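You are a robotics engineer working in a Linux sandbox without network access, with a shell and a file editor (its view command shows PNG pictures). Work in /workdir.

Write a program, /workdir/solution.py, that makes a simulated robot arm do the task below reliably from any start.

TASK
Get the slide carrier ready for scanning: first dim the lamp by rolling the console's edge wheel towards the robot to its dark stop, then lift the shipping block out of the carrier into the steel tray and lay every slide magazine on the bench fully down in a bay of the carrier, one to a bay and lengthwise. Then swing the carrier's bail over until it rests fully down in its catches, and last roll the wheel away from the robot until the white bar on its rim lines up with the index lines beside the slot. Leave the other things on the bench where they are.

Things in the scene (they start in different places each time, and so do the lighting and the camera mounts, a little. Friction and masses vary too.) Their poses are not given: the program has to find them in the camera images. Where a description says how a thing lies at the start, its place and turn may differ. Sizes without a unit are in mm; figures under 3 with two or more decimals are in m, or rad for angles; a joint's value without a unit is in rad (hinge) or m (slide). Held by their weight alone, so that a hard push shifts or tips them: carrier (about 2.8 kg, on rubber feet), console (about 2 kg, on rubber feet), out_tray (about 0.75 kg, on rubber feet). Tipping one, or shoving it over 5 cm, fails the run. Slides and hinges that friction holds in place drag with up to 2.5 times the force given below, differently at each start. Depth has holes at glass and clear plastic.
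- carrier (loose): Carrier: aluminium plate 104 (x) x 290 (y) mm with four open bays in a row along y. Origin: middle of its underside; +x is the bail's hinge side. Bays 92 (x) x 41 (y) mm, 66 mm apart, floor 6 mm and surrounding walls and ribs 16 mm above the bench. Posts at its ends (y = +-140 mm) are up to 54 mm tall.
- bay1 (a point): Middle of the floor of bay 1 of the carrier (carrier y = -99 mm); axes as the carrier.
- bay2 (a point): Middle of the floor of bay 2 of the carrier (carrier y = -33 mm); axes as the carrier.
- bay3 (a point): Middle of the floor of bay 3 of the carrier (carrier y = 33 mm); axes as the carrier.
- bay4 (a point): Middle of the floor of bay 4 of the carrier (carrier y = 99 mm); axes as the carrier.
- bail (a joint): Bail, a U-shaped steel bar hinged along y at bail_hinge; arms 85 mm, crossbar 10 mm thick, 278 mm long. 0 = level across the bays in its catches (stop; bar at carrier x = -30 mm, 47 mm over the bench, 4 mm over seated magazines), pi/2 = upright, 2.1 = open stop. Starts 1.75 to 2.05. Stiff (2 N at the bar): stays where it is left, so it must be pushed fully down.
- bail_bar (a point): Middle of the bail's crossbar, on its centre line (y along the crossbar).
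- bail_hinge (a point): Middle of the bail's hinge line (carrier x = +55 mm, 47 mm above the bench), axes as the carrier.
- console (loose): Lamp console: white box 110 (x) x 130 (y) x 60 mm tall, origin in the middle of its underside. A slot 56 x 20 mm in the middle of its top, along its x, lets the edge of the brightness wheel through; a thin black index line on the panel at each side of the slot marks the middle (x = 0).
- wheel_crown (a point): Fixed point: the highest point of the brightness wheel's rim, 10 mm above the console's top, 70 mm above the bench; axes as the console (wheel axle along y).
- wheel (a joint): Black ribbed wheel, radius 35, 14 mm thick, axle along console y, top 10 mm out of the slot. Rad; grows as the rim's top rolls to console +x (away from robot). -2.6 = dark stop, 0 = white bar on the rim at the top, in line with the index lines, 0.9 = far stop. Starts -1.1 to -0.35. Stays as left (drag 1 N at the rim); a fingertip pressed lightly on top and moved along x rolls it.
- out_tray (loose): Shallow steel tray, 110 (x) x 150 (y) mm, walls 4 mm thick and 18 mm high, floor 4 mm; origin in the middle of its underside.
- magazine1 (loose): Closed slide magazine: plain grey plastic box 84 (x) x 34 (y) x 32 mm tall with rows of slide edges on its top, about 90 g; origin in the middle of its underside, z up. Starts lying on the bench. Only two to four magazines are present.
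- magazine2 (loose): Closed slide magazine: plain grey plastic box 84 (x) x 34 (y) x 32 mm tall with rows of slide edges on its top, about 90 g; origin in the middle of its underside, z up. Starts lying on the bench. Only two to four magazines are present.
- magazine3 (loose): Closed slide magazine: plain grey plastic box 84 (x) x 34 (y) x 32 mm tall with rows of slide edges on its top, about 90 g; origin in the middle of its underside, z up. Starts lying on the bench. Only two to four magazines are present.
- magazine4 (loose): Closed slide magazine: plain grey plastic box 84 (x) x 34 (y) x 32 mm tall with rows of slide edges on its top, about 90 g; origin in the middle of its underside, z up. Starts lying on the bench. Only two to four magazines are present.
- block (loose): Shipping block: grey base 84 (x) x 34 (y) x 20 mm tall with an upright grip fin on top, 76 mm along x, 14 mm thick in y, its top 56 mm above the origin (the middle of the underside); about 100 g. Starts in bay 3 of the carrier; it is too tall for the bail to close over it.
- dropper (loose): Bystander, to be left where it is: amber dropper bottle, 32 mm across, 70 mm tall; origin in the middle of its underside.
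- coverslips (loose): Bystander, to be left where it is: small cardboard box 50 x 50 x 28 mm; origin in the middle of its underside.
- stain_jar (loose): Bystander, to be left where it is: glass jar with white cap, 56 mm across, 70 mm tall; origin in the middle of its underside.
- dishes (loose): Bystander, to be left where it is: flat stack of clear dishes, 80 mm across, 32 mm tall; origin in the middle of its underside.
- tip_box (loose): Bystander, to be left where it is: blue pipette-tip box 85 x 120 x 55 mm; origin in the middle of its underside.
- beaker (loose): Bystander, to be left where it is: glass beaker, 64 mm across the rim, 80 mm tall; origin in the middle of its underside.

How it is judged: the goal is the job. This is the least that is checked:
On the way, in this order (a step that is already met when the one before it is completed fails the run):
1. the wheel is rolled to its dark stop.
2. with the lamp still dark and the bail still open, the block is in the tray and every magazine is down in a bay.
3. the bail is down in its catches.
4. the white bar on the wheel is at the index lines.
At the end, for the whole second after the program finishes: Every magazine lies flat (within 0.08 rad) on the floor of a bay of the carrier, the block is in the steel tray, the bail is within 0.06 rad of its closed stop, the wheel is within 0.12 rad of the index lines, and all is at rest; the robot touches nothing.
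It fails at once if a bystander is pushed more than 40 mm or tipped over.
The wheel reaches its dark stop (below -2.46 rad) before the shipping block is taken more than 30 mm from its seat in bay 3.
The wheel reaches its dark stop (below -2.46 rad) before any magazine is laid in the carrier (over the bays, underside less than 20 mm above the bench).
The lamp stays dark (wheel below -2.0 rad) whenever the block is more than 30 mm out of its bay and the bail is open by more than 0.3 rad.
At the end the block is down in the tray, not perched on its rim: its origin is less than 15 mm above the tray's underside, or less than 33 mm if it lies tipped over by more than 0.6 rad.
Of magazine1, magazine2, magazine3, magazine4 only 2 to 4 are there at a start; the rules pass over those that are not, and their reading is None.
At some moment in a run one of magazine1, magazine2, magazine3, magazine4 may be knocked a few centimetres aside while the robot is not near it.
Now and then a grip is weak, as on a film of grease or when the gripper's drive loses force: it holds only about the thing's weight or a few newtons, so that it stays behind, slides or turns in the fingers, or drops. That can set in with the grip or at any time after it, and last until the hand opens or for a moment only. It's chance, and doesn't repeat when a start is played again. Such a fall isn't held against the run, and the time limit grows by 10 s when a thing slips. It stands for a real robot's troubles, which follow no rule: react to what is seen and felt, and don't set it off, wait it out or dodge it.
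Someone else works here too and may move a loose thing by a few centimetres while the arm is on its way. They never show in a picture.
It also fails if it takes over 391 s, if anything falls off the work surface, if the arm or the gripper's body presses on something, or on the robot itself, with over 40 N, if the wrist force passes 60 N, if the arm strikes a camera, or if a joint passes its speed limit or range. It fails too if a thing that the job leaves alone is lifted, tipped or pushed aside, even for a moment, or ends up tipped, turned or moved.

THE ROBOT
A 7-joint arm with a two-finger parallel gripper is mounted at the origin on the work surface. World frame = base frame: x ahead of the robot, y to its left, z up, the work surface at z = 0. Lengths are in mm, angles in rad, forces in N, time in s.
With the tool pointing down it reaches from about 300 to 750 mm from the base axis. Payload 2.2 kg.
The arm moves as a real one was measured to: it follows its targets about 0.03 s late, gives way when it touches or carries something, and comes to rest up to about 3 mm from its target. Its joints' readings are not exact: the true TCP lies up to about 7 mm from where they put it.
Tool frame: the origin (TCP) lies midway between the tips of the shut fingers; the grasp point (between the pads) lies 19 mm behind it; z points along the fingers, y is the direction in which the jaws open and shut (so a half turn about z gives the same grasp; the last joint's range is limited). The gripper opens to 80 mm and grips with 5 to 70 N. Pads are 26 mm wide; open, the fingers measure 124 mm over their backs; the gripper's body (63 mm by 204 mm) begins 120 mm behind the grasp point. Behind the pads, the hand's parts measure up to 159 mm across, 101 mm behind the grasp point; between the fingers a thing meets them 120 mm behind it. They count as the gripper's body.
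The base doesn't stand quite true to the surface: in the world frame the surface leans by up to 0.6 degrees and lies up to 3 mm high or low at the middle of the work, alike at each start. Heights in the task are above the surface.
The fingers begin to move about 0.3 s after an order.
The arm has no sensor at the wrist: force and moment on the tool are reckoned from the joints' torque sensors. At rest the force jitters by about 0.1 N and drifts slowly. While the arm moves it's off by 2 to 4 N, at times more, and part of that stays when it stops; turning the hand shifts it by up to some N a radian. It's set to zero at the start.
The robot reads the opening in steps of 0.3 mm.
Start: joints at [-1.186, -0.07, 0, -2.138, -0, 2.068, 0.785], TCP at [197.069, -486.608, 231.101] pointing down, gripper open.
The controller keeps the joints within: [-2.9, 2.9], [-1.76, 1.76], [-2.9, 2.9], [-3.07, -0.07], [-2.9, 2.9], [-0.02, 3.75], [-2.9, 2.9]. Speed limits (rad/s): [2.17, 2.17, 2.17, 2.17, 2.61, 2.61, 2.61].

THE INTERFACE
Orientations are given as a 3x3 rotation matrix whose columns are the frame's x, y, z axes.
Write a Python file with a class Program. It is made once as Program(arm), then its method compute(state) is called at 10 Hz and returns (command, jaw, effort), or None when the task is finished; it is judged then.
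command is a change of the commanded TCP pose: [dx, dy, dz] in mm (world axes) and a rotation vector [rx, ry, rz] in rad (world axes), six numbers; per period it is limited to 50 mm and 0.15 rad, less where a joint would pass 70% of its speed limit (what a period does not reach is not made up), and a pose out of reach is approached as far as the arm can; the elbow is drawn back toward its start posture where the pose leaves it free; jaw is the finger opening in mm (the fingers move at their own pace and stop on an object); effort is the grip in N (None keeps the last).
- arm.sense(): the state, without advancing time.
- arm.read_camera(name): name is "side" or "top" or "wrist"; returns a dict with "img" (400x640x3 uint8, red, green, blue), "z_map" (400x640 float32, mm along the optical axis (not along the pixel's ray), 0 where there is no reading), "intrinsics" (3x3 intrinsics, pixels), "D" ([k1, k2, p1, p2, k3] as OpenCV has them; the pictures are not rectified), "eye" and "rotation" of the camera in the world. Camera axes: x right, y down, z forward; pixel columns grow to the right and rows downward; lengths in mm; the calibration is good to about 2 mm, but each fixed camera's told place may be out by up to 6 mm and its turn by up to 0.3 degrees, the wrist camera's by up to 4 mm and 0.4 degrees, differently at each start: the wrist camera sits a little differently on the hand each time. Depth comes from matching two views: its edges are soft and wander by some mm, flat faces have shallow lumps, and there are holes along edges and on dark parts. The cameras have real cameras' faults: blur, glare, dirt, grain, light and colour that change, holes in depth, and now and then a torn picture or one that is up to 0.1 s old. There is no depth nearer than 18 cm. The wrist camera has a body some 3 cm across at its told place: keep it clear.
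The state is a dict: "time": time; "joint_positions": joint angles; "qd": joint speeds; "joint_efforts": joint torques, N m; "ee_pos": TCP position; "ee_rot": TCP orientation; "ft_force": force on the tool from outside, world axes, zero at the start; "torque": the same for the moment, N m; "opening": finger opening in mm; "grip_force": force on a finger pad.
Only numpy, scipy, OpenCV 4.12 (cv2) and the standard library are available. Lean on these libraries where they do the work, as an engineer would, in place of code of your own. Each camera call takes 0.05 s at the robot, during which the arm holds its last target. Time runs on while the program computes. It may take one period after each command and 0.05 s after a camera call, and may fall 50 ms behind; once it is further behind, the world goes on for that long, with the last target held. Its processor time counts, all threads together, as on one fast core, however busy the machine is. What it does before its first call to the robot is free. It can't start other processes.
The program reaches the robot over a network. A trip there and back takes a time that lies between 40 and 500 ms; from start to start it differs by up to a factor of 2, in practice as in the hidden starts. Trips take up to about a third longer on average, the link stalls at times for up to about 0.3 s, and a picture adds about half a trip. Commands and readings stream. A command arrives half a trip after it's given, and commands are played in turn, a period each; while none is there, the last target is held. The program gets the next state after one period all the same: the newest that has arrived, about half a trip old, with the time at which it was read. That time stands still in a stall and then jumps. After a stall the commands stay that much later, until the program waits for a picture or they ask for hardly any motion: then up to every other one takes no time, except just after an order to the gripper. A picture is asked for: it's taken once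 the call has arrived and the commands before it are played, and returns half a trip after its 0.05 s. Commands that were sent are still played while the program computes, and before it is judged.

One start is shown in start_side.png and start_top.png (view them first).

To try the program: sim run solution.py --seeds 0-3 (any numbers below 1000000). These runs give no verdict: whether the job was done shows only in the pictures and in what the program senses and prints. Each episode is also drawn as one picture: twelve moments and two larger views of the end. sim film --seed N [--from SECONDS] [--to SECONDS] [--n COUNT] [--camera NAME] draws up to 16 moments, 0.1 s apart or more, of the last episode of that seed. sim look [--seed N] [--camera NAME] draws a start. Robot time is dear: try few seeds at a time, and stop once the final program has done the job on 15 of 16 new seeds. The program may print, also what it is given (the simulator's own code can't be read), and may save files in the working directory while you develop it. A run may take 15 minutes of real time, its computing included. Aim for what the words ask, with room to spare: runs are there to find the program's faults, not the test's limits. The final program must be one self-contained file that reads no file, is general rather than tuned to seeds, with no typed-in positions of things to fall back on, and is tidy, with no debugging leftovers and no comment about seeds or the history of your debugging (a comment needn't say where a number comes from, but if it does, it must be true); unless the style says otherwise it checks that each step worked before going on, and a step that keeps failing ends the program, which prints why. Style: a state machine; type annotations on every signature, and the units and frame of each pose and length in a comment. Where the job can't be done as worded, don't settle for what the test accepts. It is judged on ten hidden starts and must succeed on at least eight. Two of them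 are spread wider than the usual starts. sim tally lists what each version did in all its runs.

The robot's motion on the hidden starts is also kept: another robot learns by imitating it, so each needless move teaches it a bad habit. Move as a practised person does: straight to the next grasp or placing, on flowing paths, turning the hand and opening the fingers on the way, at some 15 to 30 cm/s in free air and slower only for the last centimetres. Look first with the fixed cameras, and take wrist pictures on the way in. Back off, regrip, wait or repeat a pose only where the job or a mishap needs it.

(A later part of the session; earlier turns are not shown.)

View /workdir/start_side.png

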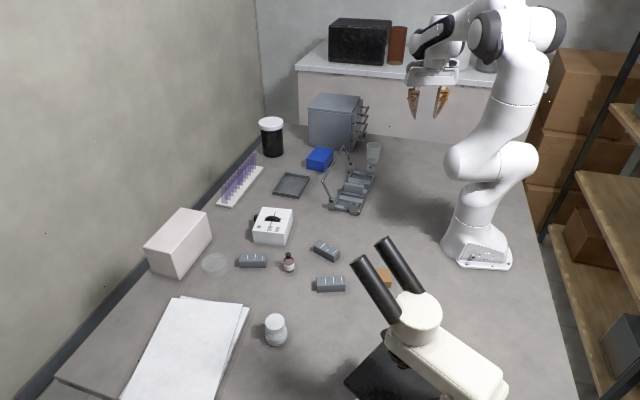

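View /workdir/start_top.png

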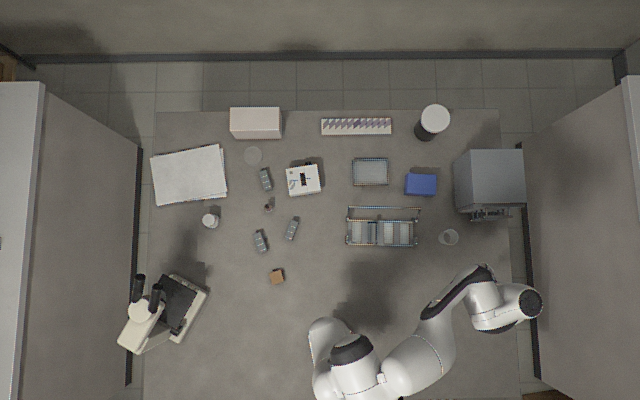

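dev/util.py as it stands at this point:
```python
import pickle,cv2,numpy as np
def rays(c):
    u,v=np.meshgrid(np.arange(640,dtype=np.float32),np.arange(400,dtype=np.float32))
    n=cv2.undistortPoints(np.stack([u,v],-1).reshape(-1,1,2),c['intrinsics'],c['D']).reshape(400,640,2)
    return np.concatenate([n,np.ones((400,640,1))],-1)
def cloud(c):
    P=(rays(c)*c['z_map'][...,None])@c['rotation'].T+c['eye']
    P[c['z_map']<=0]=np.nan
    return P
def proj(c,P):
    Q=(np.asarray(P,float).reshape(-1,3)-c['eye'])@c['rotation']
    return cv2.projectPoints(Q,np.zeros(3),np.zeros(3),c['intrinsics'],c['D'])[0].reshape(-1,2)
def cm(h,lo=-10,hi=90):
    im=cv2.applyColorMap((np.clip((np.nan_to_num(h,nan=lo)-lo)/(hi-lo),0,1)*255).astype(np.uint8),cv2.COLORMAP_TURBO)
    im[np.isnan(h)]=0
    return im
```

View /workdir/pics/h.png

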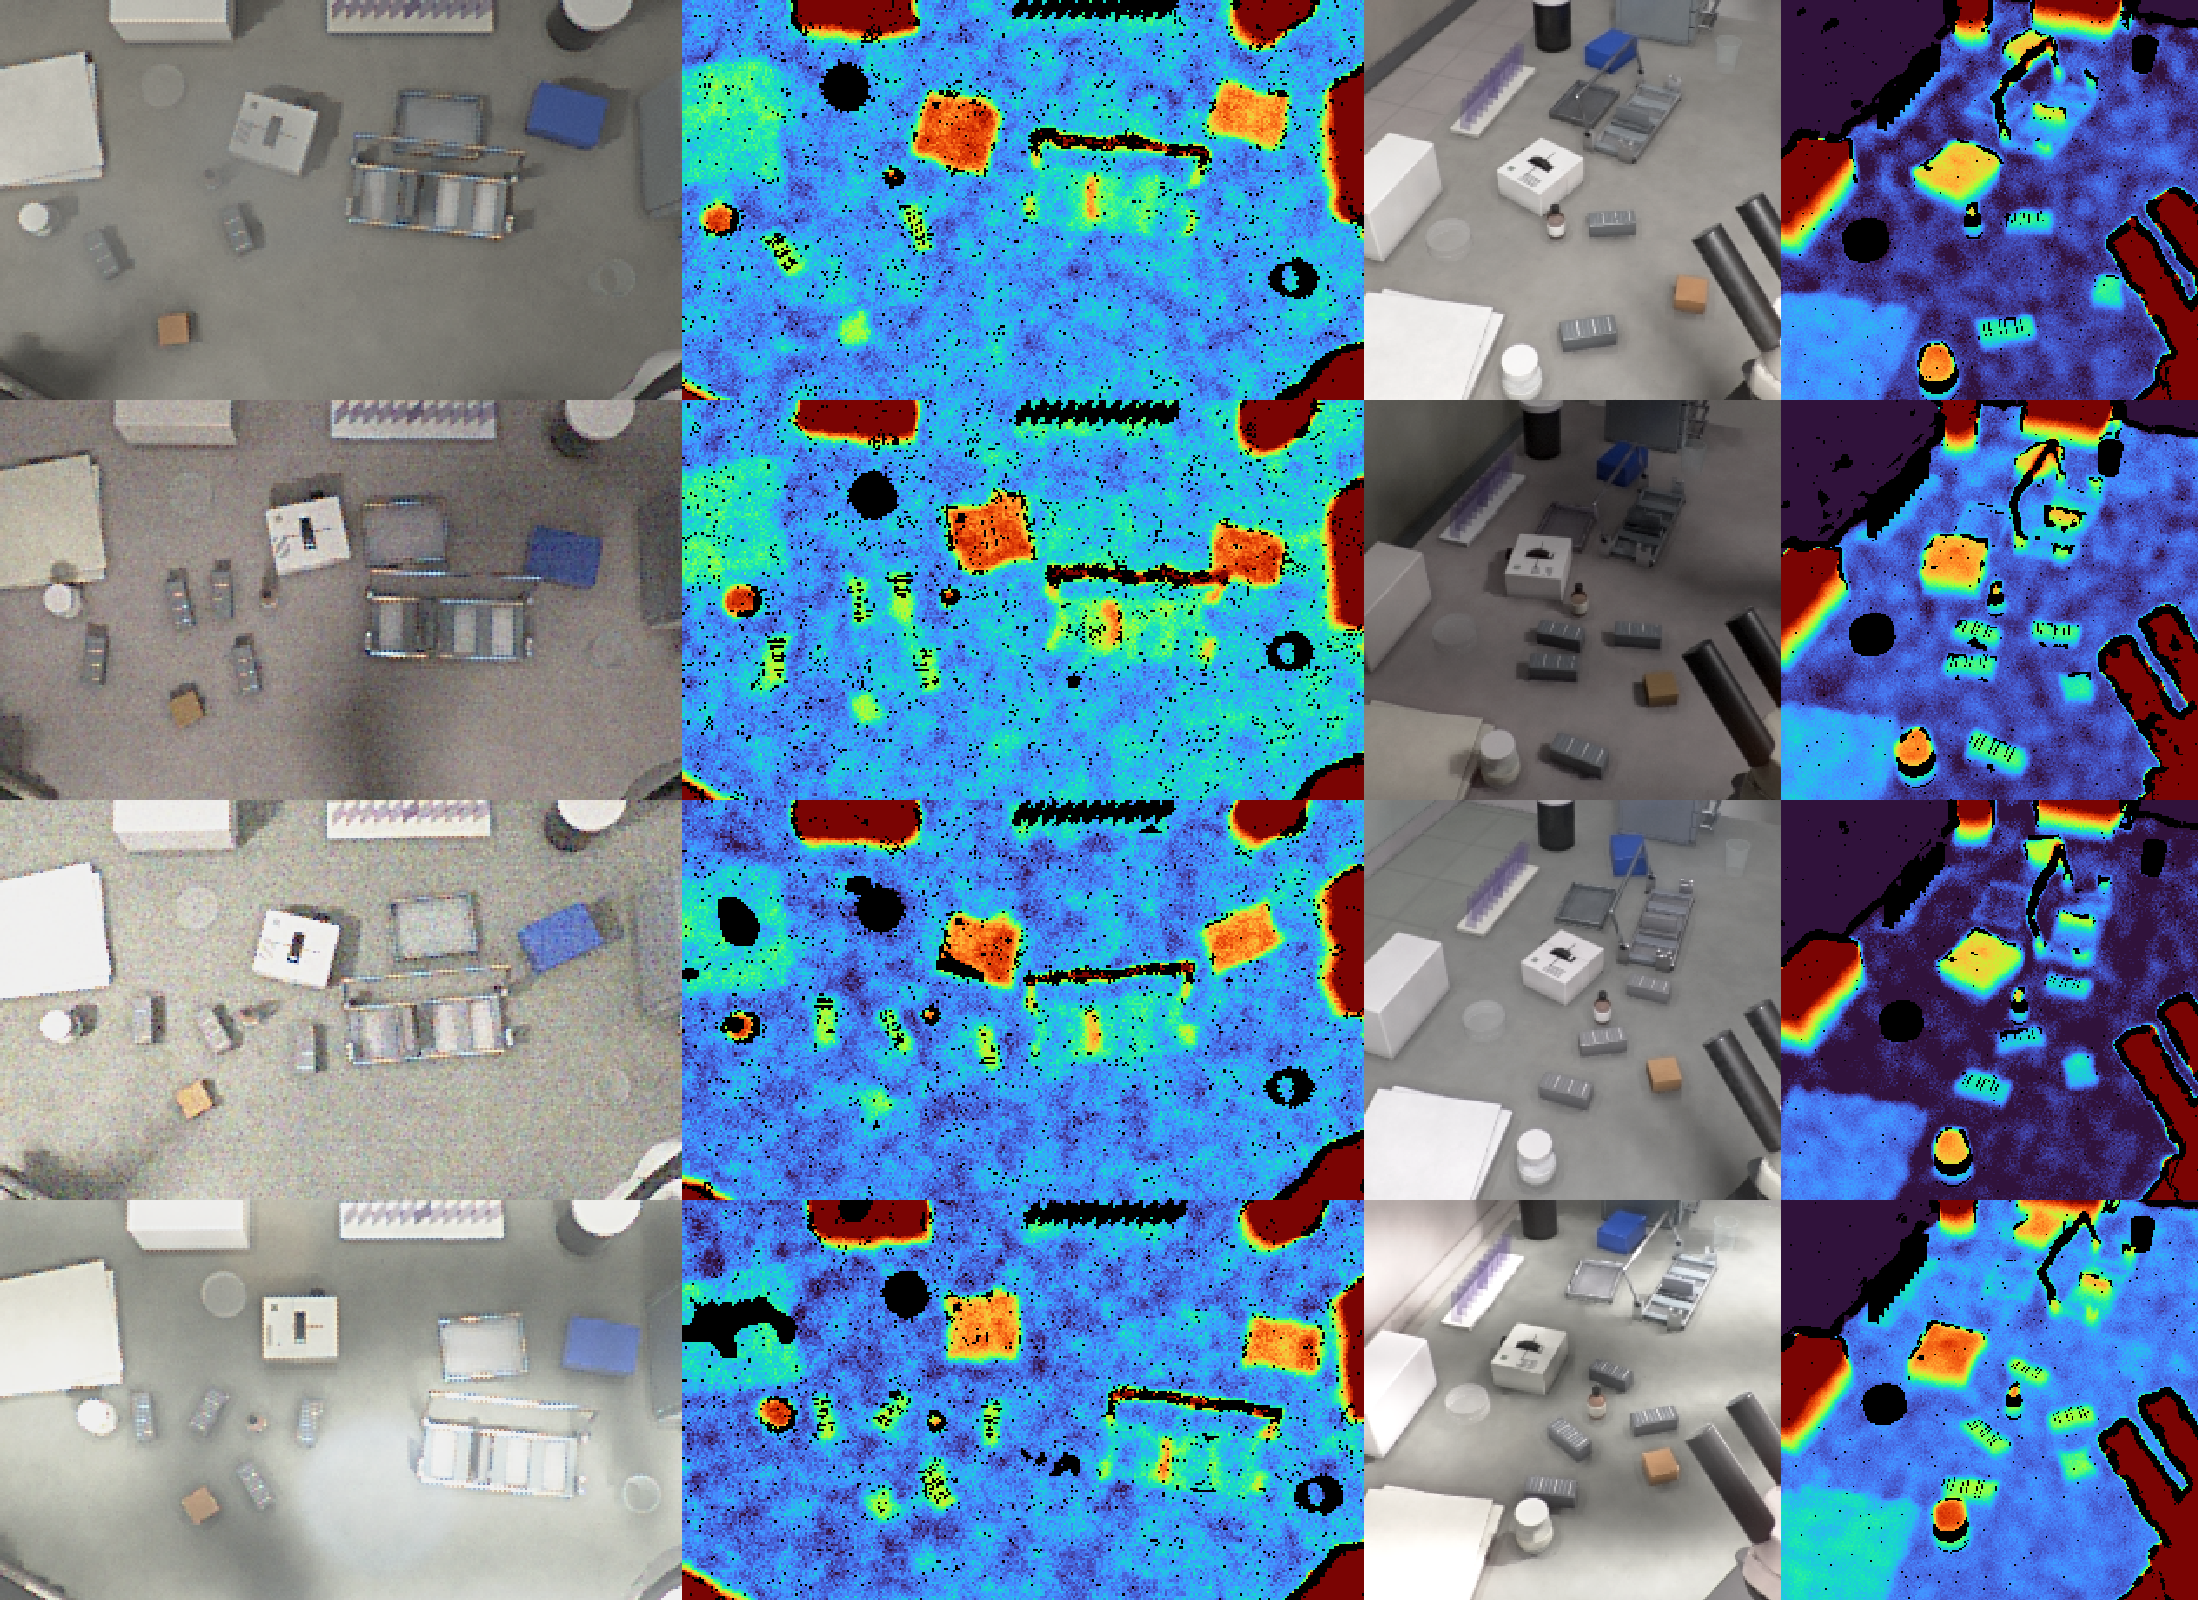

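```bash
cd /workdir; cat > dev/base.py <<'EOF'
import numpy as np, pickle, time, os
from scipy.spatial.transform import Rotation as Rot
def down(yaw): 
    c,s=np.cos(yaw),np.sin(yaw)
    return np.array([[c,s,0],[s,-c,0],[0,0,-1.]])
class Base:
    tag='x'
    def __init__(self, arm):
        self.arm=arm; self.s=arm.sense(); self.p=self.s['ee_pos'].copy(); self.R=self.s['ee_rot'].copy()
        self.jaw=80; self.eff=20; self.g=self.run(); self.log=[]; self.pics=[]
    def compute(self,s):
        self.s=s
        try: c=next(self.g)
        except StopIteration:
            k=0
            while os.path.exists(f'/workdir/data/{self.tag}{k}.pkl'): k+=1
            pickle.dump(dict(log=self.log,pics=self.pics),open(f'/workdir/data/{self.tag}{k}.pkl','wb')); print('saved',k)
            return None
        self.log.append(dict(s,cp=self.p.copy(),cR=self.R.copy(),jaw=self.jaw))
        return c,self.jaw,self.eff
    def step(self,p,R=None):
        R=self.R if R is None else R
        c=np.r_[p-self.p,Rot.from_matrix(R@self.R.T).as_rotvec()]; self.p=np.array(p,float); self.R=R
        return c
    def move(self,p,R=None,v=250):
        p=np.array(p,float); R=self.R if R is None else R
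        p0,R0=self.p.copy(),self.R.copy(); w=Rot.from_matrix(R@R0.T).as_rotvec()
        n=int(max(np.linalg.norm(p-p0)/v*1.5,np.linalg.norm(w)/1.1*1.5,0.4)*10+1)
        for i in range(1,n+1):
            t=i/n; u=t*t*(3-2*t)
            yield self.step(p0+u*(p-p0),Rot.from_rotvec(w*u).as_matrix()@R0)
    def wait(self,n):
        for i in range(n): yield np.zeros(6)
    def pic(self,name='wrist',tag=''):
        c=self.arm.read_camera(name); c['state']=self.arm.sense(); c['name']=name; c['tag']=tag; c['cp']=self.p.copy(); self.pics.append(c); return c
EOF
cat dev/base.py > dev/survey.py; cat >> dev/survey.py <<'EOF'
class Program(Base):
    tag='survey'
    def run(self):
        self.pic('top'); self.pic('side'); self.pic()
        self.jaw=0
        for p,j in [((480,-150,230),0),((620,-150,170),0),((620,110,170),0),((620,110,110),50),((490,190,130),50),((460,380,130),50),((500,-110,150),80)]:
            self.jaw=j
            if p[1]<0 and self.p[1]>0: yield from self.move((480,100,230),down(0))
            yield from self.move(p,down(0))
            yield from self.wait(2)
            self.pic()
EOF
sim run dev/survey.py --seeds 0-0; cat > dev/show3.py <<'EOF'
import sys; sys.path.insert(0,'dev')
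from util import *
d=pickle.load(open(sys.argv[1],'rb'))
ims=[]
for c in d['pics']:
    if c['name']!='wrist': continue
    ims.append(np.hstack([c['img'][...,::-1],cm(cloud(c)[...,2])]))
    print(c['cp'],c['state']['ee_pos'].round(1))
if len(ims)%2: ims.append(ims[0]*0)
cv2.imwrite('pics/w.png',np.vstack([np.hstack(ims[i:i+2]) for i in range(0,len(ims),2)]))
EOF
python3 dev/show3.py data/survey0.pkl
```

View /workdir/pics/w.png

```text
seed 0: ran (17.64 s)
  peaks (forces smoothed over 0.04 s; joint_speed as a share of its limit): {'wrist_N': 1.9, 'joint_speed': 0.32}
  printed:
    saved 0
seed 0 drawn, picture: /workdir/pics/film_13_0.png
1 run
[ 196.7908688  -485.90495539  230.58674851] [ 196.8 -485.9  230.6]
[ 480. -150.  230.] [ 480.1 -150.   229.9]
[ 620. -150.  170.] [ 620.7 -151.   169.6]
[620. 110. 170.] [620.  109.1 169.8]
[620. 110. 110.] [620.6 109.  110.2]
[490. 190. 130.] [489.8 188.6 130.7]
[460. 380. 130.] [460.2 379.6 129.6]
[ 500. -110.  150.] [ 499.3 -111.1  150. ]
```

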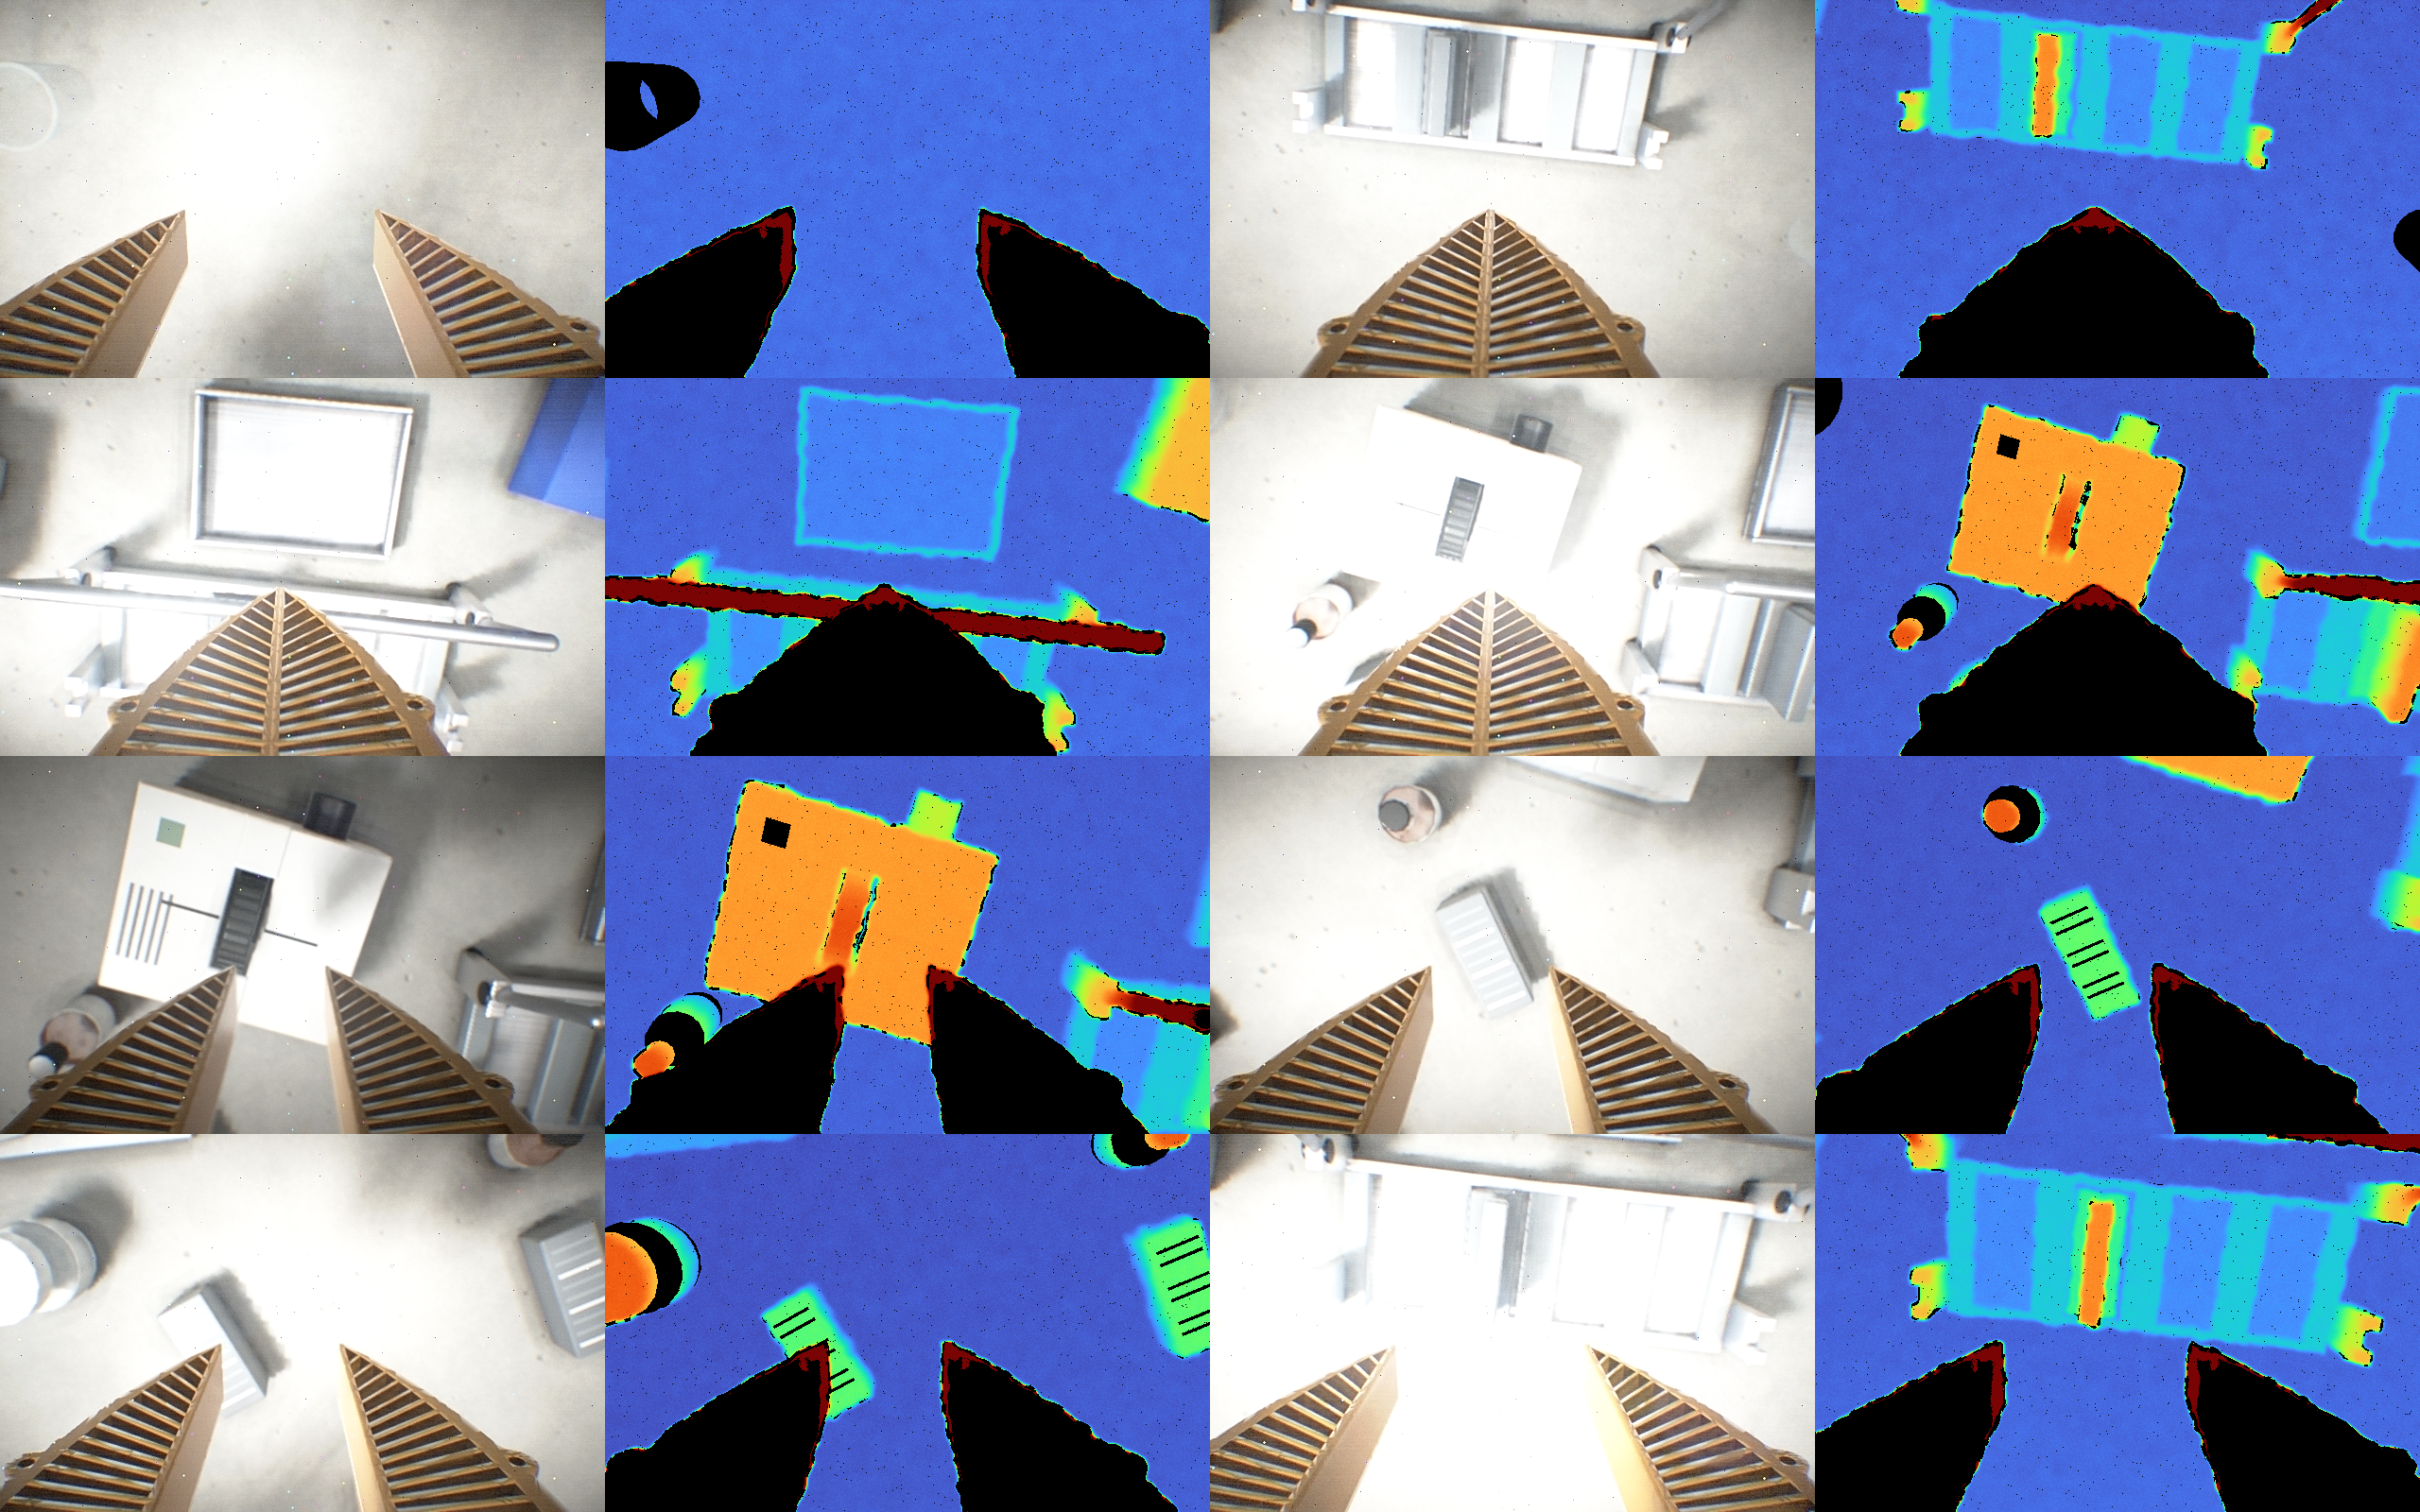

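```bash
cd /workdir; cat > dev/s4.py <<'EOF'
import sys; sys.path.insert(0,'dev')
from util import *
d=pickle.load(open('data/survey0.pkl','rb'))
W=[c for c in d['pics'] if c['name']=='wrist']
a=cv2.resize(W[4]['img'][90:290,160:400,::-1],None,fx=4,fy=4,interpolation=cv2.INTER_CUBIC)
b=cv2.resize(W[3]['img'][80:280,160:400,::-1],None,fx=4,fy=4,interpolation=cv2.INTER_CUBIC)
cv2.imwrite('pics/z.png',np.hstack([a,b]))
L=d['log']
for l in L[:45]: print(round(l['time'],2),l['cp'].round(1),l['ee_pos'].round(1),l['ft_force'].round(1),l['opening'],l['grip_force'])
for c in W:
    s=c['state']
    print(s['ee_rot'].T@(c['eye']-s['ee_pos']), s['opening'])
print(s['ee_rot'].T@c['rotation'])
EOF
python3 dev/s4.py;  sim film --seed 0 --from 9 --to 11 --n 4 --camera side; sim film --help; sim look --seed 0 --camera foo
```

View /workdir/pics/z.png

View /workdir/pics/film_13_0.png

```text
0.0 [ 197.9 -484.6  230.6] [ 196.8 -485.9  230.6] [0. 0. 0.] 80.592 0.0
1.09 [ 201.2 -480.6  230.6] [ 196.8 -485.9  230.6] [ 0.2 -0.4  0.1] 80.592 0.0
1.19 [ 206.5 -474.4  230.6] [ 196.8 -485.9  230.6] [ 0.1 -0.5  0.1] 80.592 0.0
1.29 [ 213.6 -466.   230.6] [ 197.1 -485.8  230.6] [-1.  -1.2  1.2] 80.592 0.0
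1.39 [ 222.3 -455.6  230.5] [ 199.5 -484.1  230.4] [-1.2  1.  -2.8] 80.592 0.0
1.49 [ 232.5 -443.5  230.5] [ 204.5 -478.6  230.2] [-1.  -0.5 -1.4] 80.592 0.0
1.58 [ 244.  -429.9  230.5] [ 210.2 -471.6  230.6] [-0.5  0.4 -0.8] 75.89999999999999 0.0
1.68 [ 256.6 -414.9  230.5] [ 217.4 -462.6  231. ] [-3.3 -0.5 -0.2] 66.51599999999999 0.0
1.79 [ 270.2 -398.8  230.4] [ 228.1 -450.2  230.7] [-2.3  0.1 -1.4] 55.751999999999995 0.0
1.89 [ 284.6 -381.8  230.4] [ 239.4 -437.1  230.7] [-2.   0.8 -0.8] 45.815999999999995 0.0
1.99 [ 299.5 -364.1  230.4] [ 251.5 -422.6  230.8] [-3.4 -0.4 -1.8] 35.604 0.0
2.09 [ 314.9 -345.8  230.3] [ 264.7 -406.8  230.8] [-4.4  0.8 -2.1] 25.668 0.0
2.19 [ 330.5 -327.3  230.3] [ 278.8 -390.1  230.7] [-3.9 -0.9  0.3] 15.732 0.0
2.29 [ 346.3 -308.6  230.3] [ 293.6 -372.5  230.7] [-5.6  0.  -0.8] 5.796 0.0
2.39 [ 361.9 -290.1  230.2] [ 308.8 -354.4  230.7] [-6.1 -0.5 -1. ] 0.828 0.0
2.48 [ 377.3 -271.8  230.2] [ 321.7 -338.9  230.6] [-6.  -1.2 -1.5] 0.5519999999999999 0.0
2.59 [ 392.2 -254.1  230.2] [ 340.  -317.1  230.5] [-7.2 -0.  -1.7] 0.5519999999999999 0.0
2.69 [ 406.6 -237.1  230.2] [ 355.6 -298.4  230.4] [-8.5 -2.  -1. ] 0.5519999999999999 0.0
2.78 [ 420.1 -221.   230.1] [ 369.6 -281.4  230.2] [-7.2 -1.  -1.8] 0.5519999999999999 0.0
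2.89 [ 432.8 -206.   230.1] [ 385.  -261.4  230.2] [-8.1 -1.2 -0.7] 0.5519999999999999 0.0
2.99 [ 444.3 -192.4  230.1] [ 399.3 -243.8  230.5] [-9.  -1.4 -1.5] 0.5519999999999999 0.0
3.09 [ 454.5 -180.3  230.1] [ 413.3 -227.5  230.3] [-10.1  -1.8  -1. ] 0.5519999999999999 0.0
3.19 [ 463.2 -169.9  230. ] [ 426.5 -212.1  229.9] [-9.1 -2.8 -0.7] 0.5519999999999999 0.0
3.29 [ 470.3 -161.5  230. ] [ 438.6 -197.6  230. ] [-9.9 -3.  -1.4] 0.5519999999999999 0.0
3.39 [ 475.6 -155.3  230. ] [ 449.7 -184.3  230.1] [-11.1  -2.8  -0.9] 0.5519999999999999 0.0
3.48 [ 478.9 -151.3  230. ] [ 457.7 -174.9  230. ] [-10.4  -2.9  -0.4] 0.5519999999999999 0.0
3.59 [ 480. -150.  230.] [ 467.  -164.3  229.8] [-9.2 -2.3 -1.8] 0.5519999999999999 0.0
3.69 [ 480. -150.  230.] [ 473.3 -157.1  229.7] [-11.   -3.1  -1.6] 0.5519999999999999 0.0
3.79 [ 480. -150.  230.] [ 477.8 -152.   229.7] [-10.3  -4.4  -0.6] 0.5519999999999999 0.0
3.88 [ 483.9 -150.   228.3] [ 479.9 -149.7  229.7] [-10.1  -4.1  -0.8] 0.5519999999999999 0.0
4.37 [ 494.6 -150.   223.8] [ 480.1 -150.1  229.9] [-10.1  -2.4  -1.3] 0.5519999999999999 0.0
4.46 [ 510.2 -150.   217. ] [ 480.1 -150.1  229.9] [-10.1  -2.5  -1.2] 0.5519999999999999 0.0
4.57 [ 529.3 -150.   208.9] [ 480.9 -150.   229.5] [-10.8  -3.2  -0.9] 0.5519999999999999 0.0
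4.67 [ 550. -150.  200.] [ 487.  -149.6  227.1] [-12.6  -2.5  -1.3] 0.5519999999999999 0.0
4.77 [ 570.7 -150.   191.1] [ 501.4 -149.1  220.9] [-12.1  -3.5   0.2] 0.5519999999999999 0.0
4.87 [ 589.8 -150.   183. ] [ 520.2 -149.   211.5] [-12.   -4.4  -1. ] 0.5519999999999999 0.0
4.97 [ 605.4 -150.   176.2] [ 539.3 -149.3  202.6] [-12.   -4.4  -0.5] 0.5519999999999999 0.0
5.06 [ 616.1 -150.   171.7] [ 557.7 -149.4  195.5] [-9.7 -4.6 -0.6] 0.5519999999999999 0.0
5.17 [ 620. -150.  170.] [ 580.  -148.9  186. ] [-11.1  -4.9   1.5] 0.5519999999999999 0.0
5.27 [ 620. -150.  170.] [ 598.5 -149.2  177.2] [-9.7 -3.7 -0.4] 0.5519999999999999 0.0
5.36 [ 620. -150.  170.] [ 611.5 -149.7  171.5] [-9.8 -3.8  0.1] 0.5519999999999999 0.0
5.47 [ 620.  -147.1  170. ] [ 619.7 -149.8  168.5] [-10.2  -3.1  -0.9] 0.5519999999999999 0.0
5.93 [ 620.  -138.8  170. ] [ 620.6 -151.1  169.6] [-10.   -3.8  -1.7] 0.5519999999999999 0.0
6.03 [ 620. -126.  170.] [ 620.6 -151.1  169.6] [-10.   -3.6  -1.6] 0.5519999999999999 0.0
6.12 [ 620.  -109.4  170. ] [ 620.8 -150.2  169.6] [-10.1  -4.2  -2.5] 0.5519999999999999 0.0
[  77.13646607    7.03895351 -185.16994916] 80.592
[  77.01735073    7.5532239  -185.15421443] 0.5519999999999999
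[  77.07557403    7.37112401 -185.24523452] 0.5519999999999999
[  77.23640565    8.20078164 -185.14193867] 0.5519999999999999
[  77.51477604    6.95435408 -185.63212138] 49.128
[  77.47984246    8.17259961 -185.17734189] 49.956
[  77.93400084    8.22983985 -185.21134985] 49.956
[  77.31874306    6.16297393 -185.1587057 ] 80.04
[[ 1.98122306e-03 -9.64607798e-01 -2.63681379e-01]
 [ 9.99998024e-01  1.86741605e-03  6.82244079e-04]
 [-1.65695117e-04 -2.63682210e-01  9.64609592e-01]]
picture: /workdir/pics/part_0_0.png
usage: sim film [-h] [--seed SEED] [--from START] [--to STOP] [--n N]
                [--camera CAMERA]

options:
  -h, --help       show this help message and exit
  --seed SEED
  --from START
  --to STOP
  --n N
  --camera CAMERA
refused: cameras: side, top, wrist
```

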